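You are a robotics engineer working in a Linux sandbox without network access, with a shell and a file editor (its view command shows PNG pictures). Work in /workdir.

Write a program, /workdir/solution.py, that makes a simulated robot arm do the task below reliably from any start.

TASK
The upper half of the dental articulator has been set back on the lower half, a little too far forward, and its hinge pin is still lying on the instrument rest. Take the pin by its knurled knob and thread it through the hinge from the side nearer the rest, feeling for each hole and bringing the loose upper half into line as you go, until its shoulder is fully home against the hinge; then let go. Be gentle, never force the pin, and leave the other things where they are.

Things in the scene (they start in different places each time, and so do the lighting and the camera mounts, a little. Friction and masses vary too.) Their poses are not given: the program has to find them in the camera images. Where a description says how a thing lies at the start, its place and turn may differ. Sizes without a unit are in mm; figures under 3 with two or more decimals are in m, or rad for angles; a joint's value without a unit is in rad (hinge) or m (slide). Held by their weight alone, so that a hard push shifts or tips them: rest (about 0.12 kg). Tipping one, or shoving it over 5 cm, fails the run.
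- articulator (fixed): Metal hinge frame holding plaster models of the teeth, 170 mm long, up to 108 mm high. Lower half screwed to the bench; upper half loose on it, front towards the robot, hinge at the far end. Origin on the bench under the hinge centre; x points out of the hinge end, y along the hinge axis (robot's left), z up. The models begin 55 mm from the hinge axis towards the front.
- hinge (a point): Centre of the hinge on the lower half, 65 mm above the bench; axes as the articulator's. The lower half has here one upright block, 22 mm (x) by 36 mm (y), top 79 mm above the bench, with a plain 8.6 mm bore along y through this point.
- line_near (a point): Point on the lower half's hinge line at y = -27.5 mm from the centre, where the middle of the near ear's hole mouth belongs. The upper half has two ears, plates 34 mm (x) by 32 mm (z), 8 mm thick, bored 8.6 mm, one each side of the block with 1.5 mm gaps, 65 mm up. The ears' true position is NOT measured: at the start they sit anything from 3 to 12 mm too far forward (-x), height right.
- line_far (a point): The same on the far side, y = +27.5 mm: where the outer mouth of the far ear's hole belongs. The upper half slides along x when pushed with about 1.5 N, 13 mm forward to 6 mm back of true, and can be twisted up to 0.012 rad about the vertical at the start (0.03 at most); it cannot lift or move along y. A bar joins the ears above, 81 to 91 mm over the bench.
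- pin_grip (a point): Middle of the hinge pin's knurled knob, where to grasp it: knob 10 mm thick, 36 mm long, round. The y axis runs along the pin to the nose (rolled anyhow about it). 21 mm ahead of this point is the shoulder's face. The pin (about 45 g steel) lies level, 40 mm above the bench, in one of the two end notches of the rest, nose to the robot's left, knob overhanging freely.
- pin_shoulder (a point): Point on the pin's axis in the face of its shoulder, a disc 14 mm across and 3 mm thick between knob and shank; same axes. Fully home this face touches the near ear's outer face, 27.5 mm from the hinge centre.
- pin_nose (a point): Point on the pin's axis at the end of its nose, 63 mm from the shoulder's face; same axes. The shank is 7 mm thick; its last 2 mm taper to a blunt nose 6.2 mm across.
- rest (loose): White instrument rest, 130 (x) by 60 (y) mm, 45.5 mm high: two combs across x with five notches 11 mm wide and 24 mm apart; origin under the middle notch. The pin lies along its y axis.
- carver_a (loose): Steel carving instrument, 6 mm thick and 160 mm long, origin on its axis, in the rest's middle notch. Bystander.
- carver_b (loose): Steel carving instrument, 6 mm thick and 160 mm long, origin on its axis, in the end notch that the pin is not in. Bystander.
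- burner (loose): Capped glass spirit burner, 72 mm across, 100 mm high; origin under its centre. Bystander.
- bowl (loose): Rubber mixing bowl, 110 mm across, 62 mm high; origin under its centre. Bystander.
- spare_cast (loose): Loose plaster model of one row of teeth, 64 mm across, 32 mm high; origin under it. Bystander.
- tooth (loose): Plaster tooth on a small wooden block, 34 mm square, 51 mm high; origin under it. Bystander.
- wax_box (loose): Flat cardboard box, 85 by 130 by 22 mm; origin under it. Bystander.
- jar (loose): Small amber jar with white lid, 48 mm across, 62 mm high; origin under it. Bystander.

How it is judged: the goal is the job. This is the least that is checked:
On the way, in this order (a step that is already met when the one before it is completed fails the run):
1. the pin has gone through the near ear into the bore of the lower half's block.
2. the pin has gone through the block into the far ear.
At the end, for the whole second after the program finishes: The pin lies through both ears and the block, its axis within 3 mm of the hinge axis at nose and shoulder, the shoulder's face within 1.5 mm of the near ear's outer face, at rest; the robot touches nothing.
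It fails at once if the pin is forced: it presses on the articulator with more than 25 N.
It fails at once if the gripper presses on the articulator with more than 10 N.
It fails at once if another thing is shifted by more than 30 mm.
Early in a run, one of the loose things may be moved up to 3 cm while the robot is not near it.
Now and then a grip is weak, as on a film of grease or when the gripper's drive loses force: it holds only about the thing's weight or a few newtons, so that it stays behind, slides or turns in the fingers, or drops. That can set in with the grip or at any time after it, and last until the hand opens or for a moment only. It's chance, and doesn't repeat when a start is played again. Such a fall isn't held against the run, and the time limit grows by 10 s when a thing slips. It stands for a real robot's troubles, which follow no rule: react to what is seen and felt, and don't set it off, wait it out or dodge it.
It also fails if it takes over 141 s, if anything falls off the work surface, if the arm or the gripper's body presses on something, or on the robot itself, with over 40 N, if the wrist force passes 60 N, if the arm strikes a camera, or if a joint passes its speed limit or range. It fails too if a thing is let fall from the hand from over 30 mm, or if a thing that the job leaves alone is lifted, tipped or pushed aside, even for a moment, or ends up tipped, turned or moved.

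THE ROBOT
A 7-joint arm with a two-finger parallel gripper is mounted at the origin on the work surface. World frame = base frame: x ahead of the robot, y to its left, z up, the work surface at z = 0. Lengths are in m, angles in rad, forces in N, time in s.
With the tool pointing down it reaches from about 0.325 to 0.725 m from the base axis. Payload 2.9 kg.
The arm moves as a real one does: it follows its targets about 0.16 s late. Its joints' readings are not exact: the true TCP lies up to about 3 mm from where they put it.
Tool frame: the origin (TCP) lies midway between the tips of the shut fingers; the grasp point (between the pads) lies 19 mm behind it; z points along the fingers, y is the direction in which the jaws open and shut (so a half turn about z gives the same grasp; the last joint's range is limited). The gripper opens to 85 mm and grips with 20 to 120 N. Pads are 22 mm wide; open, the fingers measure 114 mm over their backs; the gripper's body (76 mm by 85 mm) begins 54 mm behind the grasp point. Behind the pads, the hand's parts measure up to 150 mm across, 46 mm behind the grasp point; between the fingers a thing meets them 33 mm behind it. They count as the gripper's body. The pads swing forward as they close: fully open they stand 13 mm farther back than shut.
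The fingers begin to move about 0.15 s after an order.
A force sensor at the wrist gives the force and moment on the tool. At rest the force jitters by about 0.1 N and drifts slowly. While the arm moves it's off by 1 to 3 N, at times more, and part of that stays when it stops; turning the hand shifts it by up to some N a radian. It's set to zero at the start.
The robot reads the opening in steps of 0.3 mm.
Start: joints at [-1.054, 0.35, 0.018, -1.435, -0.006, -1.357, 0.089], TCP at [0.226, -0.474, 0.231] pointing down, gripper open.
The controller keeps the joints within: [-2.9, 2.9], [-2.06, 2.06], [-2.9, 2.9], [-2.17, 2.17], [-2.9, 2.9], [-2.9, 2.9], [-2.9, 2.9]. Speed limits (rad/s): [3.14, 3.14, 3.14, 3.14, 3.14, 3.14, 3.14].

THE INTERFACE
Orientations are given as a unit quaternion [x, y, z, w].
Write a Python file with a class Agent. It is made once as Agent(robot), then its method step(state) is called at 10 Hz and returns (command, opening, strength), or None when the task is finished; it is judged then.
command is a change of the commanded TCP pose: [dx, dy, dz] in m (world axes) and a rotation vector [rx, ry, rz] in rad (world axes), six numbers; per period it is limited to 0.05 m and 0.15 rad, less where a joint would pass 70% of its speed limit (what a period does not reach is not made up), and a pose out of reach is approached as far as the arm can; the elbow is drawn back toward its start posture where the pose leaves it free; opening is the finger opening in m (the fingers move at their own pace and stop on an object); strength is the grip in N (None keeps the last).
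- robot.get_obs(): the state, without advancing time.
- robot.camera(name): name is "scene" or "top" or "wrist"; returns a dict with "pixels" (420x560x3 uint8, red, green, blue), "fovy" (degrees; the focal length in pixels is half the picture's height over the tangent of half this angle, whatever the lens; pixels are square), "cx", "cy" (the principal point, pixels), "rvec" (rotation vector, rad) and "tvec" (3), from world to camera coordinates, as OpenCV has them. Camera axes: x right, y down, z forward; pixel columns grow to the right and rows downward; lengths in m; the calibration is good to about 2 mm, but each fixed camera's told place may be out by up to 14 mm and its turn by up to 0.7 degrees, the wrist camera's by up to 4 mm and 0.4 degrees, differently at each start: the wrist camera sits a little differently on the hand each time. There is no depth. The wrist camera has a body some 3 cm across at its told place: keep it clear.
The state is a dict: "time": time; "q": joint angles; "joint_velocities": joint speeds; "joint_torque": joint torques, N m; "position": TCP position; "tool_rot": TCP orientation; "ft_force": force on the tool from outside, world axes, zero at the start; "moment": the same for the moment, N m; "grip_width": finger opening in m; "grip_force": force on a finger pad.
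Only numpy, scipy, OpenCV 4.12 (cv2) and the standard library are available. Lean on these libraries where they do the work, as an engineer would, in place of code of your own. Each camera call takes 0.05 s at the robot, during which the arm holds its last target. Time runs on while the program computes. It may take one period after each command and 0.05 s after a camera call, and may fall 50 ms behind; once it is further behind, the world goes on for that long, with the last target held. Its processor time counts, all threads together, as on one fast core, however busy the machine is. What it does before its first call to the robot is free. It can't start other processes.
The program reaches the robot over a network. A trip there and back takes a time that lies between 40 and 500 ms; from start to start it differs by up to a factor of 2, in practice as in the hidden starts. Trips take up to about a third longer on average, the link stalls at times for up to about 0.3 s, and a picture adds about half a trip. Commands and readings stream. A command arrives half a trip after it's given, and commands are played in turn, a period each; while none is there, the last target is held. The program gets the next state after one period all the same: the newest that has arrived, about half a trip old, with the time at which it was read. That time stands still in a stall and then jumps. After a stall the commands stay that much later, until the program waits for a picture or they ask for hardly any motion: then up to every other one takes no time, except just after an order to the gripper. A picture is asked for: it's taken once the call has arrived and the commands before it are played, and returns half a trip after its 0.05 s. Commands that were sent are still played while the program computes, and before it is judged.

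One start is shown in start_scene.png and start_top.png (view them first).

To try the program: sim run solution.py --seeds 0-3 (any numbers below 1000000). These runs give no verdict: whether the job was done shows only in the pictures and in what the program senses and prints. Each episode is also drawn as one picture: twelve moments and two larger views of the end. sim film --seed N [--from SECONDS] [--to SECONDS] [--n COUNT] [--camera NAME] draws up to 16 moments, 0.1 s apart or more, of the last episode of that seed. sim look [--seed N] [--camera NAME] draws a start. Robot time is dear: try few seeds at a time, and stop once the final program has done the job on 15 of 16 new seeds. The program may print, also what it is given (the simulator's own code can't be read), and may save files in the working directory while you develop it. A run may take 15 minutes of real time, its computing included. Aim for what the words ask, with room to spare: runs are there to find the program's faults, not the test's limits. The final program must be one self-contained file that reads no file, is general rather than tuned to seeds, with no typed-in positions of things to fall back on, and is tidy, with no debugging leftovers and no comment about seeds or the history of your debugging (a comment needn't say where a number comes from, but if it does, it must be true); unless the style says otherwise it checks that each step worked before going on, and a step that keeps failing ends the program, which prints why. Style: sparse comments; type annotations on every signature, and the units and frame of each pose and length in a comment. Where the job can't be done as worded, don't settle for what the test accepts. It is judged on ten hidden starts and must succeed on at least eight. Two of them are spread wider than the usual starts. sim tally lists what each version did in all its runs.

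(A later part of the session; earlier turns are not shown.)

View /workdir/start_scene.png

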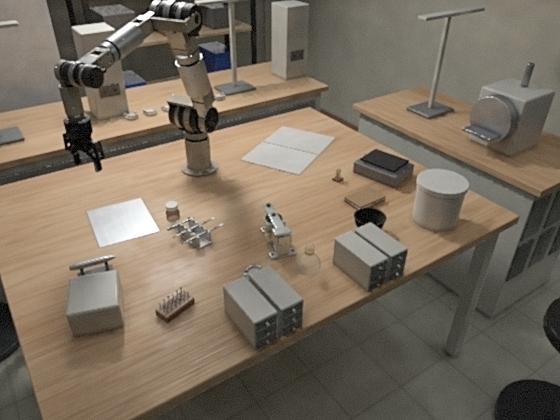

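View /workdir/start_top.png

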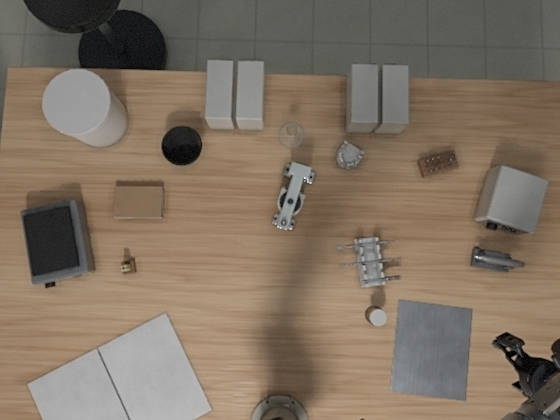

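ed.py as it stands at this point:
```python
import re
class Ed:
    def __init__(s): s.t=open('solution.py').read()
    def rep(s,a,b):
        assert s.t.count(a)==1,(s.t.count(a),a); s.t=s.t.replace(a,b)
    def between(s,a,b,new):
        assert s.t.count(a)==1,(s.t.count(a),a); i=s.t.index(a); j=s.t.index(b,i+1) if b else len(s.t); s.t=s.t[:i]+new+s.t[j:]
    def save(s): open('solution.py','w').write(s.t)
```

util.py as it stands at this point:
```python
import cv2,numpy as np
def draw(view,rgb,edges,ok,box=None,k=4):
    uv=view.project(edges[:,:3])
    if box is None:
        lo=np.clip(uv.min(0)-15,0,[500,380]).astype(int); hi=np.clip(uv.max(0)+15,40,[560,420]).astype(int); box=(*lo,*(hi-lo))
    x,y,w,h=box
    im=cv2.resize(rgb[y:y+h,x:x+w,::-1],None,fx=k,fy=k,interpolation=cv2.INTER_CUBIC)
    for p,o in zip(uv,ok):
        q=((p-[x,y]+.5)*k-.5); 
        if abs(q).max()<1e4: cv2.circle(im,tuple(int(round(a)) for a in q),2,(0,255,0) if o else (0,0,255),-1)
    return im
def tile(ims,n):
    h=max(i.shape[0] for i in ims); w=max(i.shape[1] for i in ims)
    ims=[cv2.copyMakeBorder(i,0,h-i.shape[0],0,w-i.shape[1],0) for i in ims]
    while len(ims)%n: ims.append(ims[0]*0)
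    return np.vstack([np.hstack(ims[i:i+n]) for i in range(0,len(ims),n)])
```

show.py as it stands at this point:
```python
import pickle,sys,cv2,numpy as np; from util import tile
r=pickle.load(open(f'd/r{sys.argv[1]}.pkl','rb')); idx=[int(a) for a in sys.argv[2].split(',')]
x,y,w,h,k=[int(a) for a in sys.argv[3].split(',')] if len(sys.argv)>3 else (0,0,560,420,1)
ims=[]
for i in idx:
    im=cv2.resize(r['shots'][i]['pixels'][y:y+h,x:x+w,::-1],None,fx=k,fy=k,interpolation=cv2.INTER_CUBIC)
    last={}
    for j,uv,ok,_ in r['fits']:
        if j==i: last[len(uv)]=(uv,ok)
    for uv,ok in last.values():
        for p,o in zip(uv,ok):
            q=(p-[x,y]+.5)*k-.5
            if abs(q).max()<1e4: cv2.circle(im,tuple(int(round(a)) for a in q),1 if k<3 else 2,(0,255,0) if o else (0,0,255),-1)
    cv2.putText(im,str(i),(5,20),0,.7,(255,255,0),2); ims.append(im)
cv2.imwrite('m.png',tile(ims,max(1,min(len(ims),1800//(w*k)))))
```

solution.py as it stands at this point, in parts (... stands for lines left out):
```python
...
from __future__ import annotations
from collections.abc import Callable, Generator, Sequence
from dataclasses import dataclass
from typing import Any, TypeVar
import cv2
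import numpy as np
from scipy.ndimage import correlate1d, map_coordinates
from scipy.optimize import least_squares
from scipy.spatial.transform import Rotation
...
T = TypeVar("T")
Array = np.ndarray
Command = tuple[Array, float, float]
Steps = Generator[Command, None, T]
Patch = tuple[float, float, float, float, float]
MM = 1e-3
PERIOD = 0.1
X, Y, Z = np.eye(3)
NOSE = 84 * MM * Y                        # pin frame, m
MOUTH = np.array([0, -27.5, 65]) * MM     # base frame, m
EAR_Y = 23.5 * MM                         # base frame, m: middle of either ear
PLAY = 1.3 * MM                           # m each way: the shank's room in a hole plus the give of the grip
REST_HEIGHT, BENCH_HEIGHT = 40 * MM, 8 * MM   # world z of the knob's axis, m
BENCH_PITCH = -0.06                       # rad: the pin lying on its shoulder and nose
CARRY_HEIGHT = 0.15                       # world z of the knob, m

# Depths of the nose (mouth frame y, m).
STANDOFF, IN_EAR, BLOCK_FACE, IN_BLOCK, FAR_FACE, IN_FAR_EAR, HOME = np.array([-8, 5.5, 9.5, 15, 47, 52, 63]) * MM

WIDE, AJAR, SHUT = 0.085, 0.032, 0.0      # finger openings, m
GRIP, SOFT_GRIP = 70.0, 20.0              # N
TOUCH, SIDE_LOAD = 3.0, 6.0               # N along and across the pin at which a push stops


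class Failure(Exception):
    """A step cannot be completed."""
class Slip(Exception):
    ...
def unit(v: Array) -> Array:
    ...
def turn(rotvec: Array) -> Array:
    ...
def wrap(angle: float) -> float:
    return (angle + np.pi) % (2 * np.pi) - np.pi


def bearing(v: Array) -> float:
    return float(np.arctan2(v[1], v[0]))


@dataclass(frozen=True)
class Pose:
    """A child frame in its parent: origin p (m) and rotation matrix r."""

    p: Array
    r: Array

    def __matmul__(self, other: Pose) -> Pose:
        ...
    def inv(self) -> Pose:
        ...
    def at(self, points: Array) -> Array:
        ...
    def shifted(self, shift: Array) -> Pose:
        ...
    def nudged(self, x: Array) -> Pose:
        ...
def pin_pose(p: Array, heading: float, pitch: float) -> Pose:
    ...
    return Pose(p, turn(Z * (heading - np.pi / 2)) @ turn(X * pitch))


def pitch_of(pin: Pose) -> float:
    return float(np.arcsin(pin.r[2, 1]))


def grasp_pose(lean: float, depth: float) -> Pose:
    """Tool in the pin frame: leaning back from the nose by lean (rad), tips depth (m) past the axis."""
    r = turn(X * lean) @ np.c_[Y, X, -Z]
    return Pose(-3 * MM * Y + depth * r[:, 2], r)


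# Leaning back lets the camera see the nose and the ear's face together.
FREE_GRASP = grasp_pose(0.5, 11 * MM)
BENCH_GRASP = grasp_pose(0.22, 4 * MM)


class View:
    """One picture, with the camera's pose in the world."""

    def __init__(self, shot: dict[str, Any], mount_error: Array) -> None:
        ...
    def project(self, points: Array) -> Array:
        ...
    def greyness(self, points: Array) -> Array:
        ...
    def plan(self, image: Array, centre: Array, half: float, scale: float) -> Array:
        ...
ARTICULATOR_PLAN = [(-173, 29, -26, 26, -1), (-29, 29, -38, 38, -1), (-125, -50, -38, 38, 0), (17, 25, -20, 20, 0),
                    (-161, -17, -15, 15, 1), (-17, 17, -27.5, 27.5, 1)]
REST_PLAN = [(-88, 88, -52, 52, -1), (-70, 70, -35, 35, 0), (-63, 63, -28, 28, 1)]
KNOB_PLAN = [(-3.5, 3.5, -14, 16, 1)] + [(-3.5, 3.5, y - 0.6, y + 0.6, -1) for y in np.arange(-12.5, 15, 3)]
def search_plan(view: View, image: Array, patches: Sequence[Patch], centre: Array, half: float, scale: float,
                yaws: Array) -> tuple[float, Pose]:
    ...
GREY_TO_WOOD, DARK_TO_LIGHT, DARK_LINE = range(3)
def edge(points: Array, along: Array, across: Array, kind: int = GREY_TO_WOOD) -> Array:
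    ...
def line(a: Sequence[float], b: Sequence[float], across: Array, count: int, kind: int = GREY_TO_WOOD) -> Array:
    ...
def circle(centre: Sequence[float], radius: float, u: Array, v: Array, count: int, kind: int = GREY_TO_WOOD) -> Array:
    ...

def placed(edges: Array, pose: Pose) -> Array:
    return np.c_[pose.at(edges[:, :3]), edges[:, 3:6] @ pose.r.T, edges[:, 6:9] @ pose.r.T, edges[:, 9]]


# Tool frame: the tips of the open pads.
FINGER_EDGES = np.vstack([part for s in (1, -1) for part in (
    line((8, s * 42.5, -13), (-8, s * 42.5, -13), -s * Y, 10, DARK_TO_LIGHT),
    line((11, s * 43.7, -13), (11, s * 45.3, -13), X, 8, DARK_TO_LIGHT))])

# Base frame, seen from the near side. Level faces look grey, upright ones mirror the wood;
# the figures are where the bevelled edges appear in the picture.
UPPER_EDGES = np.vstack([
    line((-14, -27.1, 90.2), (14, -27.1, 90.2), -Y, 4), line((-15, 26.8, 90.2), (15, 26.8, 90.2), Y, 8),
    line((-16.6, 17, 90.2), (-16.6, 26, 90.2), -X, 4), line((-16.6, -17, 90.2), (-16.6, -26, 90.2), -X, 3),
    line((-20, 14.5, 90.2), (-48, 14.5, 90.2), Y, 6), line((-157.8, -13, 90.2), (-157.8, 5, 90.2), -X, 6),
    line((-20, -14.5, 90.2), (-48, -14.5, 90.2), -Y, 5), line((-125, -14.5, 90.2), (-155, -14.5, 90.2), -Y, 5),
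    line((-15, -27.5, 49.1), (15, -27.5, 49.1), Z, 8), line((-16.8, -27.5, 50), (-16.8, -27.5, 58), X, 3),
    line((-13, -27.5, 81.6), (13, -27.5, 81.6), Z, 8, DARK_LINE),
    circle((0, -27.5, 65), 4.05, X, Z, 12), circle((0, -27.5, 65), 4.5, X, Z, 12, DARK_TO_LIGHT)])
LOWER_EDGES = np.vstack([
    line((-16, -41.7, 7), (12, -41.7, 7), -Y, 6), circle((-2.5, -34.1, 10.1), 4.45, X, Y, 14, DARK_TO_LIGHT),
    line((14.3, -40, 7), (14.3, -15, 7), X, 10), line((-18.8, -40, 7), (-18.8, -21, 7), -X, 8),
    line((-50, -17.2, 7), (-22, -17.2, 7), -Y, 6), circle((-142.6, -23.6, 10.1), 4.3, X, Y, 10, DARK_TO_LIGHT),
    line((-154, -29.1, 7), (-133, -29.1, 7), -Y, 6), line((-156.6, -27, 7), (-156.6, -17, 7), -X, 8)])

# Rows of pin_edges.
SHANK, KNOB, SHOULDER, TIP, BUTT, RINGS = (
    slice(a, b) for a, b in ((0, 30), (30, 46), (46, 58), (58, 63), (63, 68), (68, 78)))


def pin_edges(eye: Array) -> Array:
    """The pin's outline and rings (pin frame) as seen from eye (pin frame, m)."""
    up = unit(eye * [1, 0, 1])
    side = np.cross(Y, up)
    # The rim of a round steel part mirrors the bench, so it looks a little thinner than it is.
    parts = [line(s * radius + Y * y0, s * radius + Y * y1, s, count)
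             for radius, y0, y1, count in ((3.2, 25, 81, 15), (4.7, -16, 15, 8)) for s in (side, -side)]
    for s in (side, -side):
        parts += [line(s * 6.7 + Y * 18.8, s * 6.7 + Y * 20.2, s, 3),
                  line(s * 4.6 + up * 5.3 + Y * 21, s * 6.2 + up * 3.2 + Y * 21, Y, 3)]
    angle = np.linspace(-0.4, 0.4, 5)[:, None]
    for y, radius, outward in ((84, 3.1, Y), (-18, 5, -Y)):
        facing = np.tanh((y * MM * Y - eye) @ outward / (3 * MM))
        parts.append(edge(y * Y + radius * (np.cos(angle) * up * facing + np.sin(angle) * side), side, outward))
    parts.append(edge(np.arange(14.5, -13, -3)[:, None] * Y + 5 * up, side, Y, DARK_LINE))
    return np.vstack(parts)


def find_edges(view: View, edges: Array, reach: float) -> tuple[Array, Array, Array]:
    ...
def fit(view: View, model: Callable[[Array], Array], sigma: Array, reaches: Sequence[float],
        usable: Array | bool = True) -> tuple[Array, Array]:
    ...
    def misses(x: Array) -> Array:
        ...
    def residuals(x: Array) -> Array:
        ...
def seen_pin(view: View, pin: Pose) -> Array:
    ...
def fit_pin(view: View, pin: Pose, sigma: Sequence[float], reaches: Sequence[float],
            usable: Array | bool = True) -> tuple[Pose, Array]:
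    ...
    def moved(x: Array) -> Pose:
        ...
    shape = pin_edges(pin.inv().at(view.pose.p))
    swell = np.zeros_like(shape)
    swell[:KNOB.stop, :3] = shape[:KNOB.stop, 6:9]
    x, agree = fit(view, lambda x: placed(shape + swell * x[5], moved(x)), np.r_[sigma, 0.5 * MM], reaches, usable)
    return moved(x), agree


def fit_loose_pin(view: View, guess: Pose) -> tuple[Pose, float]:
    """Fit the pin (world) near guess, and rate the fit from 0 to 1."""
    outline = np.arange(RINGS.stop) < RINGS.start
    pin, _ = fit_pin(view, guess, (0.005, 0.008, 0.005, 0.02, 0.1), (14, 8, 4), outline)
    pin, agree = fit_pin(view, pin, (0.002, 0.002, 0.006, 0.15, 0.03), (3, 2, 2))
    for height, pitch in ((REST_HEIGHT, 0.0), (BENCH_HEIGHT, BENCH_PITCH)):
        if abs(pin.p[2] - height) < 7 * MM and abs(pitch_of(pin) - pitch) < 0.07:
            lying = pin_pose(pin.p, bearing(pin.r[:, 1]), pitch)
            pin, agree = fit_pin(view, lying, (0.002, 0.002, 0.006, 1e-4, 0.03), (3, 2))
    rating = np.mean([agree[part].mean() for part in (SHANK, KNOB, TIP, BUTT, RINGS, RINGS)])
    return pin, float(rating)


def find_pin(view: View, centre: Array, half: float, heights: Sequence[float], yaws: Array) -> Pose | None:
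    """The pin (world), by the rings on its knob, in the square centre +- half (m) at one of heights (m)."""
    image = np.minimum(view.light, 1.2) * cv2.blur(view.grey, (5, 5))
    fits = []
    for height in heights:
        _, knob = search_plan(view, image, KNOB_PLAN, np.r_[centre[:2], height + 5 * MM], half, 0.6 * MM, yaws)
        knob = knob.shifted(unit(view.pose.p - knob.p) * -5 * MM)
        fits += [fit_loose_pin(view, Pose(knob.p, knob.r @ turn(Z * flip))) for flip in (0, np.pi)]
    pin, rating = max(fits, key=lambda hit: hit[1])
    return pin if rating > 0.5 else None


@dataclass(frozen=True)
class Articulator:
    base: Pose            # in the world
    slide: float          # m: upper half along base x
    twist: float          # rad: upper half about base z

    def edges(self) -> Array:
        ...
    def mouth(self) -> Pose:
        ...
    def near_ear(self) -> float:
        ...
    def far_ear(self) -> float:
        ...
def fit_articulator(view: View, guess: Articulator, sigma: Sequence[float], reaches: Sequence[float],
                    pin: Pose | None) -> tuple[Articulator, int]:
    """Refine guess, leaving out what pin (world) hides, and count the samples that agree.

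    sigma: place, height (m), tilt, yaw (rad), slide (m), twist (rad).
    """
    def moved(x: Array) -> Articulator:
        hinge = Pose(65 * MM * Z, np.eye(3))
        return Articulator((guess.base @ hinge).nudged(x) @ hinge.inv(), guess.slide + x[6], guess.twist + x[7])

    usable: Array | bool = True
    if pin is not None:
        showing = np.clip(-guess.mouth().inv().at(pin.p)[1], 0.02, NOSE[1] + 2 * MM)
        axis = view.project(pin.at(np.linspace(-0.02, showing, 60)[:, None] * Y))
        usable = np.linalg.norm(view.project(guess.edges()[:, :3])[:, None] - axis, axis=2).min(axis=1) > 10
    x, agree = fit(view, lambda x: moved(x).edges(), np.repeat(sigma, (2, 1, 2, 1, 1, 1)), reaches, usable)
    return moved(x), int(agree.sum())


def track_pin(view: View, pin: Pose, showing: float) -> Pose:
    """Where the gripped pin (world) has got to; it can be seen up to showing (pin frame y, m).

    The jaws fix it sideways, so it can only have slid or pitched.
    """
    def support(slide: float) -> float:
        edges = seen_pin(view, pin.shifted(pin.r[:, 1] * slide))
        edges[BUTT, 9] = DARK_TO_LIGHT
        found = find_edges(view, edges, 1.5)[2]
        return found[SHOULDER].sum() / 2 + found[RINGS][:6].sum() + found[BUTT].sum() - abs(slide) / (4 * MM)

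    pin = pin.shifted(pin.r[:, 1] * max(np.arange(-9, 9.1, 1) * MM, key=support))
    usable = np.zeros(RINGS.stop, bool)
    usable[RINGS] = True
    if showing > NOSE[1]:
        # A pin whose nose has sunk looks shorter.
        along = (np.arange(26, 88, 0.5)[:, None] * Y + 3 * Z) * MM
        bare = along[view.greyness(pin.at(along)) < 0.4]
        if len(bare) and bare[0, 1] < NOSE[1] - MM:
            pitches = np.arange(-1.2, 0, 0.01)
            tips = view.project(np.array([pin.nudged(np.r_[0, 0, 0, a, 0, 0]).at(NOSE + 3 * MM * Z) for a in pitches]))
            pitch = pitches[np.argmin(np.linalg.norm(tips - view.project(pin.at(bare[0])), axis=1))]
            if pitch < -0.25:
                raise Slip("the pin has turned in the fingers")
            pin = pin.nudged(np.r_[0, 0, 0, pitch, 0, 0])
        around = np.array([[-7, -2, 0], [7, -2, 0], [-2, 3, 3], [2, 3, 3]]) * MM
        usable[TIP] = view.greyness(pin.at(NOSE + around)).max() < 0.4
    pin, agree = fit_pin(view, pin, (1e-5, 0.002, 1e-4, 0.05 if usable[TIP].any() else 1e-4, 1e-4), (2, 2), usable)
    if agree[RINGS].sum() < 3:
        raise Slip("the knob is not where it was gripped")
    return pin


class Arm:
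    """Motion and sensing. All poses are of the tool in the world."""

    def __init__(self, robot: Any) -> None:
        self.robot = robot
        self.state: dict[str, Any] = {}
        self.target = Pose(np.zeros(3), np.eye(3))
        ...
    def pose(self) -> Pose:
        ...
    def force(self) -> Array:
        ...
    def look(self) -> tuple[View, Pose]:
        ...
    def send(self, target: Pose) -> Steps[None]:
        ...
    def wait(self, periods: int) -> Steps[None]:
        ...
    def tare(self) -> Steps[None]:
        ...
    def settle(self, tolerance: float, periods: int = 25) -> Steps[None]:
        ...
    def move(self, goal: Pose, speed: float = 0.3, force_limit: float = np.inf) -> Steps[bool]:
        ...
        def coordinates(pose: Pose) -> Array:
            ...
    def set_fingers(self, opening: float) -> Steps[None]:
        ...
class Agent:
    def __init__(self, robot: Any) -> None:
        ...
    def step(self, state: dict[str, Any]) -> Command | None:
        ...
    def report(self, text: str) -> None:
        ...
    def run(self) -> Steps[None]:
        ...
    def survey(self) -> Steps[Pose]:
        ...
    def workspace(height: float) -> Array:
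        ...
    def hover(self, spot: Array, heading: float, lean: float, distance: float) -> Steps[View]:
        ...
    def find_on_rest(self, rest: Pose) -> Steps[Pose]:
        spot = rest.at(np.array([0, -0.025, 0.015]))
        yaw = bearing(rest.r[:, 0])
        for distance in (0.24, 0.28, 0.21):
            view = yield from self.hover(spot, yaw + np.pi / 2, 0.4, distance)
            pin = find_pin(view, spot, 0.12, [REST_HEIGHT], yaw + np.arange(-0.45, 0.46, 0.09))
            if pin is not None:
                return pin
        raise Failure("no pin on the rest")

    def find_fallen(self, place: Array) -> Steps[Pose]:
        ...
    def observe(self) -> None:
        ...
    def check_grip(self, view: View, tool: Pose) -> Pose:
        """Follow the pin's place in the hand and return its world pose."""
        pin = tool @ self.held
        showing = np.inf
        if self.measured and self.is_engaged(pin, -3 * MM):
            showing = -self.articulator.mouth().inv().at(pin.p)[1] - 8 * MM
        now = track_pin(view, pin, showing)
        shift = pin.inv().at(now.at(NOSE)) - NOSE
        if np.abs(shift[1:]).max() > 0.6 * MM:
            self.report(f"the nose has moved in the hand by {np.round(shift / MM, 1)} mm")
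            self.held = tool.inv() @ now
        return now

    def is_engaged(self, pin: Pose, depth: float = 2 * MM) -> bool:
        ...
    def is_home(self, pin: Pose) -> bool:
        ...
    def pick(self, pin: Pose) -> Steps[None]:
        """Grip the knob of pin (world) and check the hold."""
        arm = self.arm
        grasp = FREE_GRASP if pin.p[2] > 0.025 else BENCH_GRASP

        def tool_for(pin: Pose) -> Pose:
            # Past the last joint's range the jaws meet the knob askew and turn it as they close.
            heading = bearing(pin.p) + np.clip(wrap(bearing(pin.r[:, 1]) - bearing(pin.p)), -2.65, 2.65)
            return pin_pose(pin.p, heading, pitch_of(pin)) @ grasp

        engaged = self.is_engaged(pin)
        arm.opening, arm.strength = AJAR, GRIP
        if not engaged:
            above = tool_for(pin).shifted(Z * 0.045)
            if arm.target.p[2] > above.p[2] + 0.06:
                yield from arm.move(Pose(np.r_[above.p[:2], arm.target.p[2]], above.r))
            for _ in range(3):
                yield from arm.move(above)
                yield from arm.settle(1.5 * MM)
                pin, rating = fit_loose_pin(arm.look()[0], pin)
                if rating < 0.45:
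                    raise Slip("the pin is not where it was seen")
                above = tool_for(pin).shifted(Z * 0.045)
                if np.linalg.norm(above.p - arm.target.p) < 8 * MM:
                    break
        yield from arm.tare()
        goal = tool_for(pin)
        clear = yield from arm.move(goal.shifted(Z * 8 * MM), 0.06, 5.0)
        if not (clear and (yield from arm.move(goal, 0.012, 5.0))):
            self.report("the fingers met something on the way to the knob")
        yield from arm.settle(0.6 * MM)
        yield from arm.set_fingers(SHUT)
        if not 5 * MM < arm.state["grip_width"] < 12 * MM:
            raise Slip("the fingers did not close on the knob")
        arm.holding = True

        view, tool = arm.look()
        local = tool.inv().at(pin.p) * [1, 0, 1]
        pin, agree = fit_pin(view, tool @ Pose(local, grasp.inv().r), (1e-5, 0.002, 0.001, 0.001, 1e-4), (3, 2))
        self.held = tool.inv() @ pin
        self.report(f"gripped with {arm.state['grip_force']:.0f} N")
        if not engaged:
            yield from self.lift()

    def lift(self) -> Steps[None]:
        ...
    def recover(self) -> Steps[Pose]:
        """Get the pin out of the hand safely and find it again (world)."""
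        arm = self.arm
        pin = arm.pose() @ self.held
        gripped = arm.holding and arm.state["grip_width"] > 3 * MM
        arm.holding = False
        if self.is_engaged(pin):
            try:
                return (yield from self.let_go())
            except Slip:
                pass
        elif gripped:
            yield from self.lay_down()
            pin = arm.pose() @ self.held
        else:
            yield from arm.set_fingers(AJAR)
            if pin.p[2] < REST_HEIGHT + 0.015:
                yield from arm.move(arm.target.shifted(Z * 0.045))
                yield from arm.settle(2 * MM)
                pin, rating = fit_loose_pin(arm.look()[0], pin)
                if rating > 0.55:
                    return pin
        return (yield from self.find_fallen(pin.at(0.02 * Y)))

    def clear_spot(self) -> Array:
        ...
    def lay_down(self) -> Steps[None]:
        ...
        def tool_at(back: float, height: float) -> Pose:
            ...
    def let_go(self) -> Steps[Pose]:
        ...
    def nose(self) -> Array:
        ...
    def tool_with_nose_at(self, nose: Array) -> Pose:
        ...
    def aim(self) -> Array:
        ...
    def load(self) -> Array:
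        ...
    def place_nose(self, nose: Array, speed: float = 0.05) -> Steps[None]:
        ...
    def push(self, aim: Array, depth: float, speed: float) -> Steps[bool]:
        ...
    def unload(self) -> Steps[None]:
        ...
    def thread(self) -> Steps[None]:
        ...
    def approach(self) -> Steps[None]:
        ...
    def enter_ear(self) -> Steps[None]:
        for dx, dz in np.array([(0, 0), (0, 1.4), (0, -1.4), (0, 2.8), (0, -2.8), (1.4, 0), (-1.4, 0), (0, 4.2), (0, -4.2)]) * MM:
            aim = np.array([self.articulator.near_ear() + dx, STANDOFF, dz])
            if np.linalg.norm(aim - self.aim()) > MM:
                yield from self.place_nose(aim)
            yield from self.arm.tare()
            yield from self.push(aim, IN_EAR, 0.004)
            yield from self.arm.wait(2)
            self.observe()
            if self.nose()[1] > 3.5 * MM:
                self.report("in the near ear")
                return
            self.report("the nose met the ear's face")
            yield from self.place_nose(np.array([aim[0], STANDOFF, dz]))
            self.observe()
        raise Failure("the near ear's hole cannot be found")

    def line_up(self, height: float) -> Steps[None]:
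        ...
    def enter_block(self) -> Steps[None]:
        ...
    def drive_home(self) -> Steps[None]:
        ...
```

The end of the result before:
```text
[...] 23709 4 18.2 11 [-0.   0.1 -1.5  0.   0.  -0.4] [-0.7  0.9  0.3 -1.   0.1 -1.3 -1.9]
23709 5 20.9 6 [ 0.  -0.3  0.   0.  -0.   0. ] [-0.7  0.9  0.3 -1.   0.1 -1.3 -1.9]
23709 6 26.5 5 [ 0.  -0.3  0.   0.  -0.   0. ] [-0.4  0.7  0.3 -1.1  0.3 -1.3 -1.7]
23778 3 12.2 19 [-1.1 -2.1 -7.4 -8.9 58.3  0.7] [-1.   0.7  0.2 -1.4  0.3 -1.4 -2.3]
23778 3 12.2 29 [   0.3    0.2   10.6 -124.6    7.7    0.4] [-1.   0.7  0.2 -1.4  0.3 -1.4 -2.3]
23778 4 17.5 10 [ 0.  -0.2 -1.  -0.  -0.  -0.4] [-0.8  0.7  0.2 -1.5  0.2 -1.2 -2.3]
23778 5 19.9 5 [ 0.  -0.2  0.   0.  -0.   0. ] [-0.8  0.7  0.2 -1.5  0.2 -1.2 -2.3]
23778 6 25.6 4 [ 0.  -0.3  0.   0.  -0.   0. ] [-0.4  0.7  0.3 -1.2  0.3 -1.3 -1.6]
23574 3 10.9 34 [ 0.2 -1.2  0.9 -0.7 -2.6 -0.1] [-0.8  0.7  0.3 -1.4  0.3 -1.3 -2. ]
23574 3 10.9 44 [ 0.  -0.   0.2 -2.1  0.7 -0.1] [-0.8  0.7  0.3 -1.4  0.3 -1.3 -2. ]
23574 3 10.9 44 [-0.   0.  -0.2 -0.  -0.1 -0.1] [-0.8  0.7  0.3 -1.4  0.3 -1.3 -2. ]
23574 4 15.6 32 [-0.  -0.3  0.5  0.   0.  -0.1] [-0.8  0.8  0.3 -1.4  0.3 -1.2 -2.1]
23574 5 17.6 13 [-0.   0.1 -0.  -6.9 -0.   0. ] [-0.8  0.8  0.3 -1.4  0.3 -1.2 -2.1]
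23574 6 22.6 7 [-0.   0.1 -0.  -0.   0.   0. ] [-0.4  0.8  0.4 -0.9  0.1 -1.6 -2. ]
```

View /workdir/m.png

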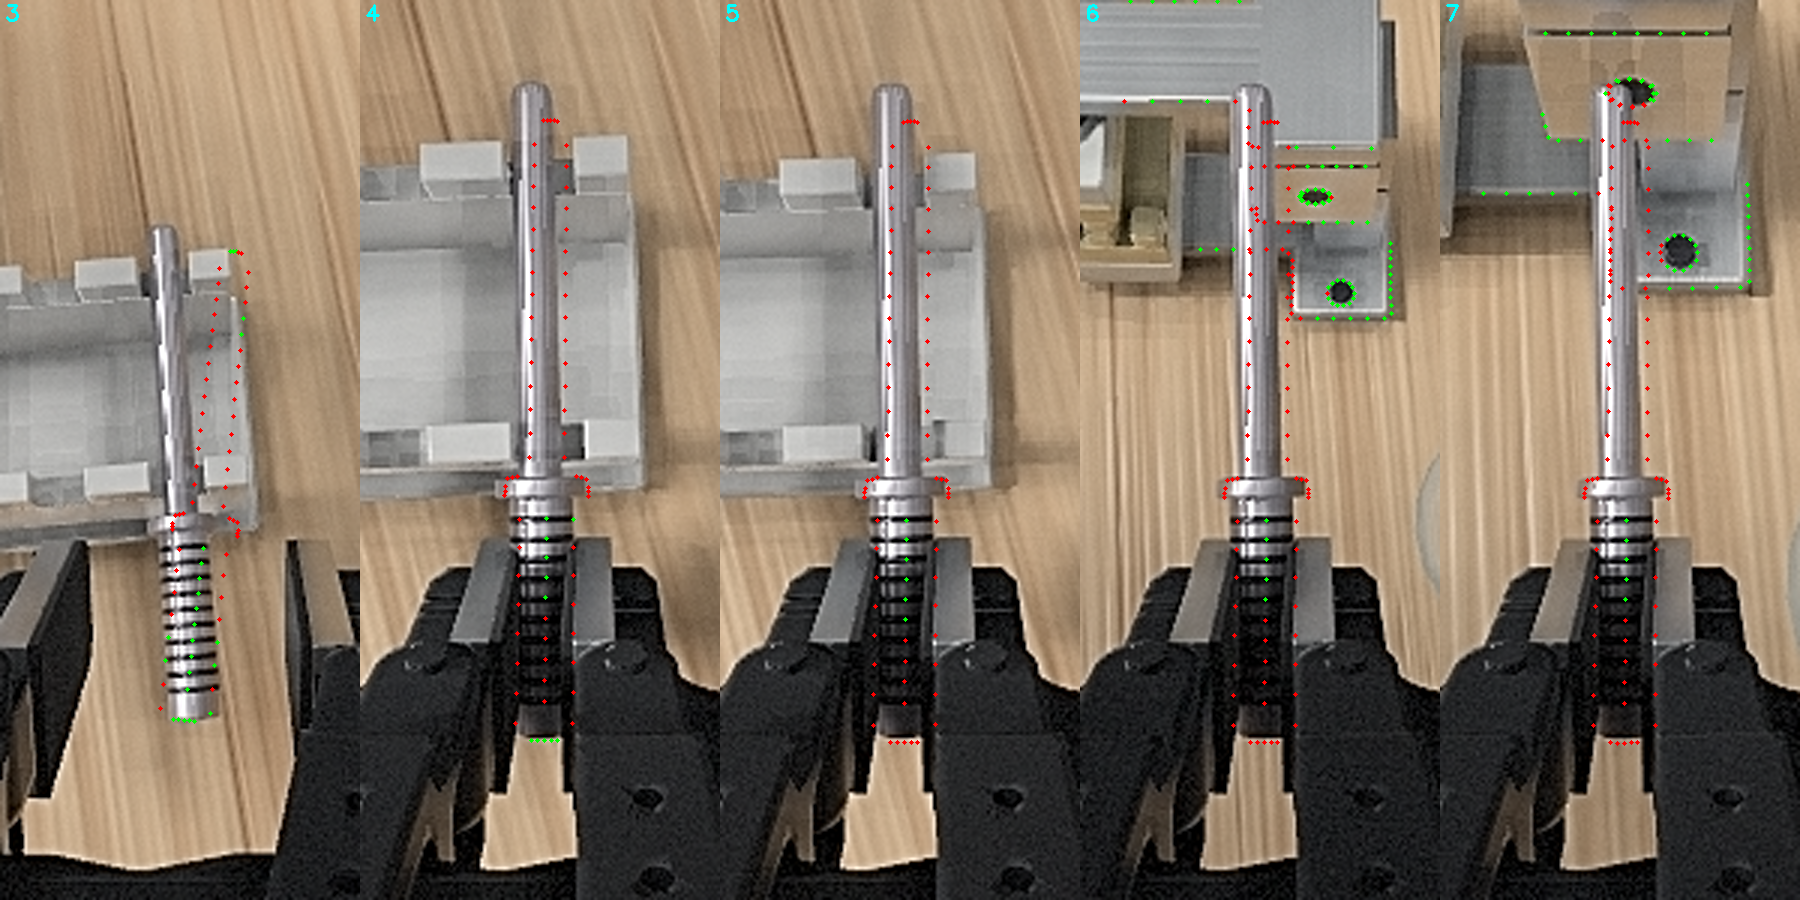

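```bash
cd /workdir; cat > p3.py <<'E'
from ed import Ed
e=Ed()
e.between("def fit_loose_pin","def find_pin",'''def along_shank(view: View, pin: Pose, span: float) -> Pose:
    """Swing pin (world) about its knob, by up to span (rad), to lie along the shank's long highlights."""
    def sharpness(pose: Pose) -> float:
        profile = np.median(map_coordinates(view.light, view.project(pose.at(strip)).T[::-1], order=1), axis=1)
        return float(np.abs(np.diff(profile)).sum())

    strip = (np.arange(24, 80, 2)[:, None, None] * Y + np.arange(-5, 5.1, 0.5)[:, None] * X) * MM
    return max((pin.nudged(np.r_[0, 0, 0, 0, 0, a]) for a in np.arange(-span, span, 0.008)), key=sharpness)


def fit_loose_pin(view: View, guess: Pose) -> tuple[Pose, float]:
    """Fit the pin (world) near guess, and rate the fit from 0 to 1."""
    pin, _ = fit_pin(view, guess, (0.005, 1e-5, 1e-5, 1e-4, 0.02), (10, 5), only(KNOB))
    pin = along_shank(view, pin, 0.3)
    pin, _ = fit_pin(view, pin, (0.001, 0.008, 0.008, 1e-3, 1e-4), (14, 6), only(TIP, BUTT))
    pin, _ = fit_pin(view, pin, (0.002, 0.002, 0.006, 1e-3, 0.005), (3, 3), ~only(RINGS))
    pin, agree = fit_pin(view, pin, (0.001, 0.002, 0.006, 0.15, 0.005), (2, 2))
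    for height, pitch in ((REST_HEIGHT, 0.0), (BENCH_HEIGHT, BENCH_PITCH)):
        if abs(pin.p[2] - height) < 7 * MM and abs(pitch_of(pin) - pitch) < 0.08:
            lying = pin_pose(pin.p, bearing(pin.r[:, 1]), pitch)
            pin, agree = fit_pin(view, lying, (0.001, 0.002, 0.006, 1e-4, 0.005), (3, 2))
    return pin, float(np.mean([agree[part].mean() for part in (KNOB, TIP, BUTT, RINGS)]))


''')
e.rep('''def pin_edges(''','''def only(*parts: slice) -> Array:
    """Mask over the rows of pin_edges."""
    return np.isin(np.arange(RINGS.stop), np.r_[parts])


def pin_edges(''')
e.rep("FREE_GRASP = grasp_pose(0.5, 11 * MM)","FREE_GRASP = grasp_pose(0.4, 10 * MM)")
e.save()
E
python3 p3.py; cat > t1.py <<'E'
import pickle,time,glob,sys; from solution import *; from util import *
np.set_printoptions(precision=1,suppress=True,linewidth=200)
rng=np.random.default_rng(0); ims=[]
for f in sorted(glob.glob('d/r*.pkl')):
    r=pickle.load(open(f,'rb')); pin=None
    for i,c in enumerate(r['shots'][2:5],2):
        if c['st']['grip_width']<.02: break
        v=View(c,np.r_[c['me'],0,0,0][:6]); t=time.time()
        if i==2:
            ray=v.pose.r@unit(np.array([0,-.1,1])); spot=v.pose.p+ray*(.04-v.pose.p[2])/ray[2]; yaw=bearing(v.pose.r[:,0])
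            pin=find_pin(v,spot,.12,[.04],yaw+np.arange(-.45,.46,.09))
            if pin is None: print(f,'none'); break
        pin,ra=fit_loose_pin(v,pin); t=time.time()-t; bad=[]
        for k in range(12):
            g=pin.nudged(rng.uniform(-1,1,6)*[.004,.005,.004,.02,0,.15]); p,q=fit_loose_pin(v,g)
            d=np.linalg.norm(p.at(NOSE)-pin.at(NOSE))*1e3
            if d>1: bad.append((round(d,1).item(),round(q,2)))
        print(f,i,pin.p*1e3,'%.3f %.3f r=%.2f t=%.2f'%(bearing(pin.r[:,1]),pitch_of(pin),ra,t),bad)
        e=seen_pin(v,pin); im=draw(v,c['pixels'],e,find_edges(v,e,1.5)[2],k=3); ims.append(im[:560,:160])
cv2.imwrite('m.png',tile(ims,11))
E
python3 t1.py
```

View /workdir/m.png

```text
d/r23574.pkl 2 [ 509.4 -257.8   37. ] 1.370 0.000 r=0.97 t=0.53 []
d/r23574.pkl 3 [ 509.4 -259.    38. ] 1.370 -0.000 r=1.00 t=0.12 []
d/r23635.pkl 2 [ 475.7 -228.    29.4] 1.337 0.066 r=0.97 t=0.38 []
d/r23635.pkl 3 [ 475.9 -231.1   38.5] 1.346 -0.000 r=1.00 t=0.10 []
d/r23635.pkl 4 [ 475.9 -231.    38.2] 1.347 -0.000 r=0.98 t=0.09 []
d/r23654.pkl 2 [ 433.6 -328.    31.7] 1.463 -0.000 r=0.65 t=0.47 [(10.8, 0.67), (10.6, 0.67), (1.0, 0.9), (1.0, 0.93), (10.6, 0.67), (1.3, 0.69)]
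d/r23654.pkl 3 [ 434.  -333.7   36.4] 1.421 0.000 r=0.95 t=0.11 [(2.8, 1.0), (2.8, 1.0), (2.8, 1.0), (2.9, 1.0), (2.9, 1.0), (2.9, 1.0), (2.9, 1.0), (2.9, 1.0), (2.8, 1.0), (2.9, 1.0), (2.8, 1.0)]
d/r23654.pkl 4 [ 433.9 -333.5   37. ] 1.454 0.000 r=1.00 t=0.11 []
d/r23675.pkl 2 [ 629.  -334.2   38.5] 1.735 0.000 r=0.98 t=0.49 []
d/r23675.pkl 3 [ 628.2 -333.9   37.8] 1.736 0.000 r=0.98 t=0.09 []
d/r23677.pkl 2 [ 586.6 -232.8   29.2] 1.387 0.082 r=0.95 t=0.46 []
d/r23677.pkl 3 [ 583.4 -234.9   39.3] 1.378 0.000 r=1.00 t=0.11 []
d/r23677.pkl 4 [ 583.5 -234.7   39. ] 1.378 0.000 r=1.00 t=0.09 []
d/r23693.pkl 2 [ 528.7 -312.5   36.8] 1.395 0.000 r=0.97 t=0.50 []
d/r23693.pkl 3 [ 528.6 -313.3   38.1] 1.392 0.000 r=1.00 t=0.12 []
d/r23709.pkl 2 [ 593.1 -322.3   37.3] 1.471 0.000 r=0.98 t=0.54 []
d/r23709.pkl 3 [ 592.5 -321.9   37.6] 1.473 0.000 r=0.98 t=0.13 []
d/r23778.pkl 2 [ 409.4 -310.6   37. ] 1.349 0.000 r=0.98 t=0.46 []
d/r23778.pkl 3 [ 409.3 -311.4   37.5] 1.346 0.000 r=1.00 t=0.10 []
d/r23833.pkl 2 [ 471.3 -327.4   30.1] 1.249 0.060 r=0.95 t=0.45 [(3.3, 0.84), (1.3, 0.95), (1.5, 0.95)]
d/r23833.pkl 3 [ 468.3 -328.5   38.2] 1.245 0.000 r=1.00 t=0.09 []
```

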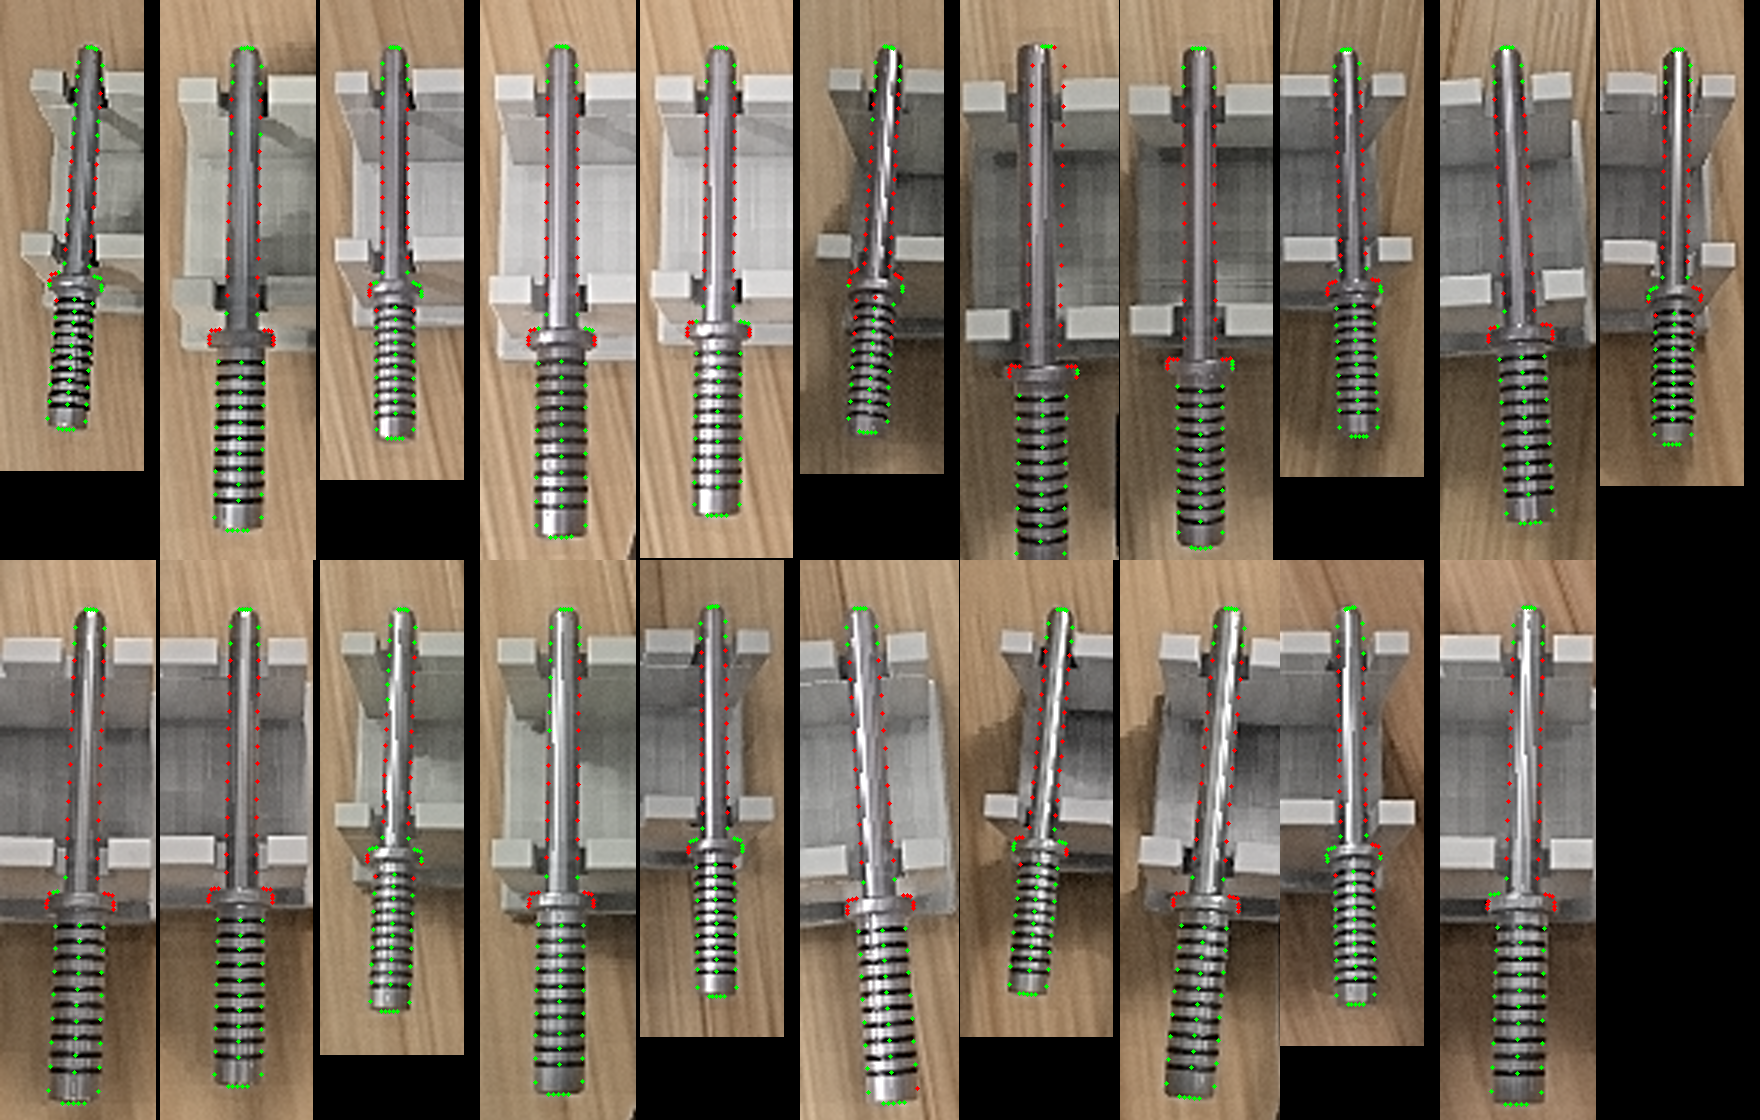

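```bash
cd /workdir; cat > p4.py <<'E'
from ed import Ed
e=Ed()
e.between("def fit_loose_pin","@dataclass(frozen=True)\nclass Articulator",'''def fit_loose_pin(view: View, pin: Pose) -> tuple[Pose, float]:
    """Refine pin (world) except for its pitch, which one picture hardly shows, and rate the fit from 0 to 1."""
    pitch = pitch_of(pin)
    for span in (0.3, 0.06):
        pin, _ = fit_pin(view, pin, (0.005, 1e-5, 1e-5, 1e-4, 0.02), (10, 5), only(KNOB))
        pin = along_shank(view, pin, span)
        pin, _ = fit_pin(view, pin, (0.001, 0.008, 0.008, 1e-4, 1e-4), (14, 6), only(TIP, BUTT))
        pin = pin_pose(pin.p, bearing(pin.r[:, 1]), pitch)
        pin, agree = fit_pin(view, pin, (0.002, 0.002, 0.006, 1e-4, 0.005), (3, 2))
    return pin, float(np.mean([agree[part].mean() for part in (KNOB, TIP, BUTT, RINGS)]))


def find_pin(view: View, centre: Array, half: float, heights: Sequence[float], yaws: Array) -> Pose | None:
    """The pin (world), by the rings on its knob, in the square centre +- half (m) at one of heights (m)."""
    image = np.minimum(view.light, 1.2) * cv2.blur(view.grey, (5, 5))
    knobs = [search_plan(view, image, KNOB_PLAN, np.r_[centre[:2], height + 5 * MM], half, 0.6 * MM, yaws)
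             for height in heights]
    for _, knob in sorted(knobs, key=lambda hit: -hit[0]):
        axis = knob.p - unit(view.pose.p - knob.p) * 5 * MM
        fits = [fit_loose_pin(view, Pose(axis, knob.r @ turn(Z * flip))) for flip in (0, np.pi)]
        pin, rating = max(fits, key=lambda hit: hit[1])
        if rating > GOOD_FIT:
            return pin
    return None


def triangulate_pin(sightings: Sequence[tuple[View, Pose]]) -> Pose:
    """The pin (world) from the rays to its knob and nose in several views."""
    ends = []
    for point in (np.zeros(3), NOSE):
        rays = [unit(pin.at(point) - view.pose.p) for view, pin in sightings]
        across = [np.eye(3) - np.outer(ray, ray) for ray in rays]
        ends.append(np.linalg.solve(sum(across), sum(a @ view.pose.p for a, (view, _) in zip(across, sightings))))
    axis = unit(ends[1] - ends[0])
    return pin_pose(ends[0], bearing(axis), float(np.arcsin(axis[2])))


''')
e.rep("WIDE, AJAR, SHUT =","GOOD_FIT = 0.62                           # rating above which a fit of the pin is believed\n\nWIDE, AJAR, SHUT =")
e.rep("line((8, s * 42.5, -13), (-8, s * 42.5, -13)","line((7.5, s * 43, -13), (-8, s * 43, -13)")
e.rep("line((11, s * 43.7, -13), (11, s * 45.3, -13)","line((10.2, s * 44.2, -13), (10.2, s * 45.8, -13)")
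e.between("def track_pin","class Arm:",'''def track_pin(view: View, pin: Pose, free: bool) -> Pose:
    """Where the gripped pin (world) has got to. Unless its nose is free it can only have slid."""
    def support(slide: float) -> float:
        edges = seen_pin(view, pin.shifted(pin.r[:, 1] * slide))
        edges[BUTT, 9] = DARK_TO_LIGHT
        found = find_edges(view, edges, 1.5)[2]
        return found[SHOULDER].sum() / 2 + found[RINGS][:6].sum() + found[BUTT].sum() - abs(slide) / (4 * MM)

    def stands_out(pin: Pose) -> bool:
        around = np.array([[-8, -3, 0], [8, -3, 0], [-2, 2.5, 3], [2, 2.5, 3]]) * MM
        return bool(view.greyness(pin.at(NOSE + around)).max() < 0.45)

    pin = pin.shifted(pin.r[:, 1] * max(np.arange(-9, 9.1, 1) * MM, key=support))
    pin, agree = fit_pin(view, pin, (1e-5, 0.002, 1e-5, 1e-4, 1e-4), (2, 2), only(RINGS))
    if agree[RINGS].sum() < 3:
        raise Slip("the knob is not where it was gripped")
    if not free:
        return pin

    # Only sides with a partner opposite say where the axis is.
    sides = find_edges(view, seen_pin(view, pin), 7)[2][SHANK].reshape(2, -1).all(axis=0)
    if sides.sum() >= 6:
        usable = only(SHANK)
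        usable[SHANK] = np.tile(sides, 2)
        pin, _ = fit_pin(view, pin, (3e-4, 1e-5, 1e-5, 1e-4, 0.004), (7, 3), usable)

    # A pin that has pitched looks shorter or longer. Grey behind the nose can only make it look longer.
    along = (np.arange(26, 100, 0.5)[:, None] * Y + 3 * Z) * MM
    bare = along[view.greyness(pin.at(along)) < 0.4]
    if len(bare):
        pitched = [pin.nudged(np.r_[0, 0, 0, a, 0, 0]) for a in np.arange(-1.2, 0.3, 0.01)]
        tips = view.project(np.array([pose.at(NOSE + 3 * MM * Z) for pose in pitched]))
        best = pitched[np.argmin(np.linalg.norm(tips - view.project(pin.at(bare[0])), axis=1))]
        if bare[0, 1] < NOSE[1] - MM or stands_out(best):
            if abs(pitch_of(pin.inv() @ best)) > 0.2:
                raise Slip("the pin has turned in the fingers")
            pin, _ = fit_pin(view, best, (1e-5, 0.001, 1e-5, 0.05, 1e-4), (3, 2), only(TIP, RINGS))
    return pin


''')
e.between("        showing = np.inf\n","        shift = pin.inv()","        now = track_pin(view, pin, not self.is_engaged(pin, -4 * MM))\n")
e.rep("if np.abs(shift[1:]).max() > 0.6 * MM:","if np.abs(shift).max() > 0.8 * MM:")
e.rep('''            if pin is not None:
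                return pin
        raise Failure("the fallen pin cannot be found")''','''            if pin is None:
                continue
            sightings = []
            for side in (-0.035, 0.035):
                view = yield from self.hover(pin.at(np.array([side, 0.03, 0])), reachable_heading(pin), 0.3, 0.23)
                pin, rating = fit_loose_pin(view, pin)
                if rating > GOOD_FIT:
                    sightings.append((view, pin))
            if len(sightings) == 2:
                pin = triangulate_pin(sightings)
                self.report(f"the pin lies at {np.round(pin.p, 3)} m, pitched {pitch_of(pin):.2f} rad")
                for height, pitch in ((REST_HEIGHT, 0.0), (BENCH_HEIGHT, BENCH_PITCH)):
                    if abs(pin.p[2] - height) < 6 * MM and abs(pitch_of(pin) - pitch) < 0.04:
                        return pin_pose(pin.p, bearing(pin.r[:, 1]), pitch)
                return pin
        raise Failure("the fallen pin cannot be found")''')
e.rep('''def grasp_pose(''','''def reachable_heading(pin: Pose) -> float:
    """The heading of pin (world), held to the last joint's range; closing jaws turn the pin the rest."""
    return bearing(pin.p) + float(np.clip(wrap(bearing(pin.r[:, 1]) - bearing(pin.p)), -2.6, 2.6))


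def grasp_pose(''')
e.between("            # Past the last joint's range","        engaged = self","            return pin_pose(pin.p, reachable_heading(pin), pitch_of(pin)) @ grasp\n\n")
e.rep("if rating < 0.45:","if rating < GOOD_FIT:")
e.between("            if pin.p[2] < REST_HEIGHT + 0.015:","        return (yield from self.find_fallen","")
e.rep('''            yield from self.place_nose(np.array([aim[0], STANDOFF, dz]))
            self.observe()
''','''            yield from self.place_nose(np.array([aim[0], STANDOFF, dz]))
            self.observe()
''')
e.save()
E
python3 p4.py; cat > t2.py <<'E'
import pickle,time,glob,sys; from solution import *; from util import *
np.set_printoptions(precision=1,suppress=True,linewidth=200,floatmode='fixed')
for f in sorted(glob.glob('d/r*.pkl')):
    r=pickle.load(open(f,'rb')); c0=r['shots'][0]; mount=Pose(c0['st']['position'],Rotation.from_quat(c0['st']['tool_rot']).as_matrix()).inv()@View(c0,np.zeros(6)).told
    row=f; n=0
    for i,c in enumerate(r['shots'][2:],2):
        if c['st']['grip_width']>.02 or r['shots'][i-1]['st']['grip_width']>.02: continue
        n+=1; v=View(c,np.r_[c['me'],0,0,0][:6]); pin=v.told@mount.inv()@Pose(*c['held'])
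        try: row+=' '+str((pin.inv().at(track_pin(v,pin,n<=3).at(NOSE))-NOSE)*1e3)
        except Slip as s: row+=' '+str(s)
        if n>7: break
    print(row)
E
python3 t2.py; python3 -c "
import pickle,numpy as np
np.set_printoptions(precision=1,suppress=True,linewidth=250)
r=pickle.load(open('d/r23574.pkl','rb'))
for j,uv,ok,x in r['fits'][-4:]: print(j,ok.sum(),x*1e3)
";  python3 show.py 23574 11,12 200,20,130,300,4
```

View /workdir/m.png

```text
d/r23574.pkl [ 0.0  0.1 -0.6] [-0.2  0.1  0.0] [-0.4  0.1  0.0] [-0.0  0.1 -0.0] [-0.0  0.1 -0.0] [-0.0  0.1 -0.0] [-0.0  0.1 -0.0]
d/r23635.pkl [ 0.0  0.2 -0.6] [-0.2  0.2  0.0] [-0.3  0.2  0.0] [-0.0  0.2 -0.0] [-0.0  0.2 -0.0] [0.0 0.2 0.0] [-0.0 -0.1 -0.0] [0.0 0.1 0.0]
d/r23654.pkl [ 0.0 -0.1  0.0] [ 0.1 -0.1 -0.0] [-0.2 -0.1  0.0] [ 0.0 -0.1  0.0] [-0.0 -0.1 -0.0] [-0.0 -0.1 -0.0] [-0.0 -0.1 -0.0] [-0.0 -0.2 -0.0]
d/r23675.pkl [ 0.0 -0.1  0.0] [-1.8 -0.1  0.0] [-1.8 -0.6 12.3] [ 0.0 -0.2  0.0] [ 0.0 -0.2  0.0] [ 0.0 -0.3  0.0] [ 0.0 -0.1  0.0] [ 0.0 -0.3  0.0]
d/r23677.pkl [ 0.0 -0.0  0.0] [-0.2 -0.1 -0.0] [-0.4 -0.1  0.0] [-0.0 -0.1 -0.0] [-0.0 -0.1 -0.0] [-0.0 -0.1 -0.0] [-0.0 -0.1 -0.0] [-0.0 -0.1 -0.0]
d/r23693.pkl [ 0.0 -0.0 -0.1] [-0.3 -0.0  0.0] [-0.3  0.0  0.0] [-0.0  0.0 -0.0] [-0.0  0.0 -0.0] [ 0.0 -0.1  0.0] [-0.0 -0.0 -0.0] [ 0.0 -0.1  0.0]
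d/r23709.pkl [ 0.0 -0.3  0.0] [-2.1 -0.3  0.0] [-1.9 -0.6 12.8] [-0.0 -0.4 -0.0] [ 0.0 -0.3  0.0] [ 0.0 -0.4  0.0] [ 0.0 -0.3  0.0] [ 0.0 -0.4  0.0]
d/r23778.pkl [-0.0 -0.3 11.6] [ 1.1 -0.3 -0.0] [ 0.8 -0.8 14.1] [ 0.0 -0.5  0.0] [ 0.0 -0.3  0.0] [ 0.0 -0.5  0.0] [ 0.0 -0.3  0.0] [ 0.0 -0.5  0.0]
d/r23833.pkl [-0.0 -0.1  0.0] [ 0.2 -0.0 -0.0] the pin has turned in the fingers [-0.0 -0.1 -0.0] [-0.0 -0.1 -0.0] [-0.0 -0.2 -0.0] [-0.0 -0.2 -0.0] [-0.0 -0.2 -0.0]
10 80 [-0.3  0.2  0.  -0.   0.1  0.3  0.3 -4.1]
11 9 [-0.   0.1 -0.  -0.  -0.   0. ]
12 84 [-0.  -0.3  0.7  1.1 -1.3  0.1  0.5  0.3]
12 17 [ 0.1  0.4  0.3 -0.1 -2.4  0.1]
```

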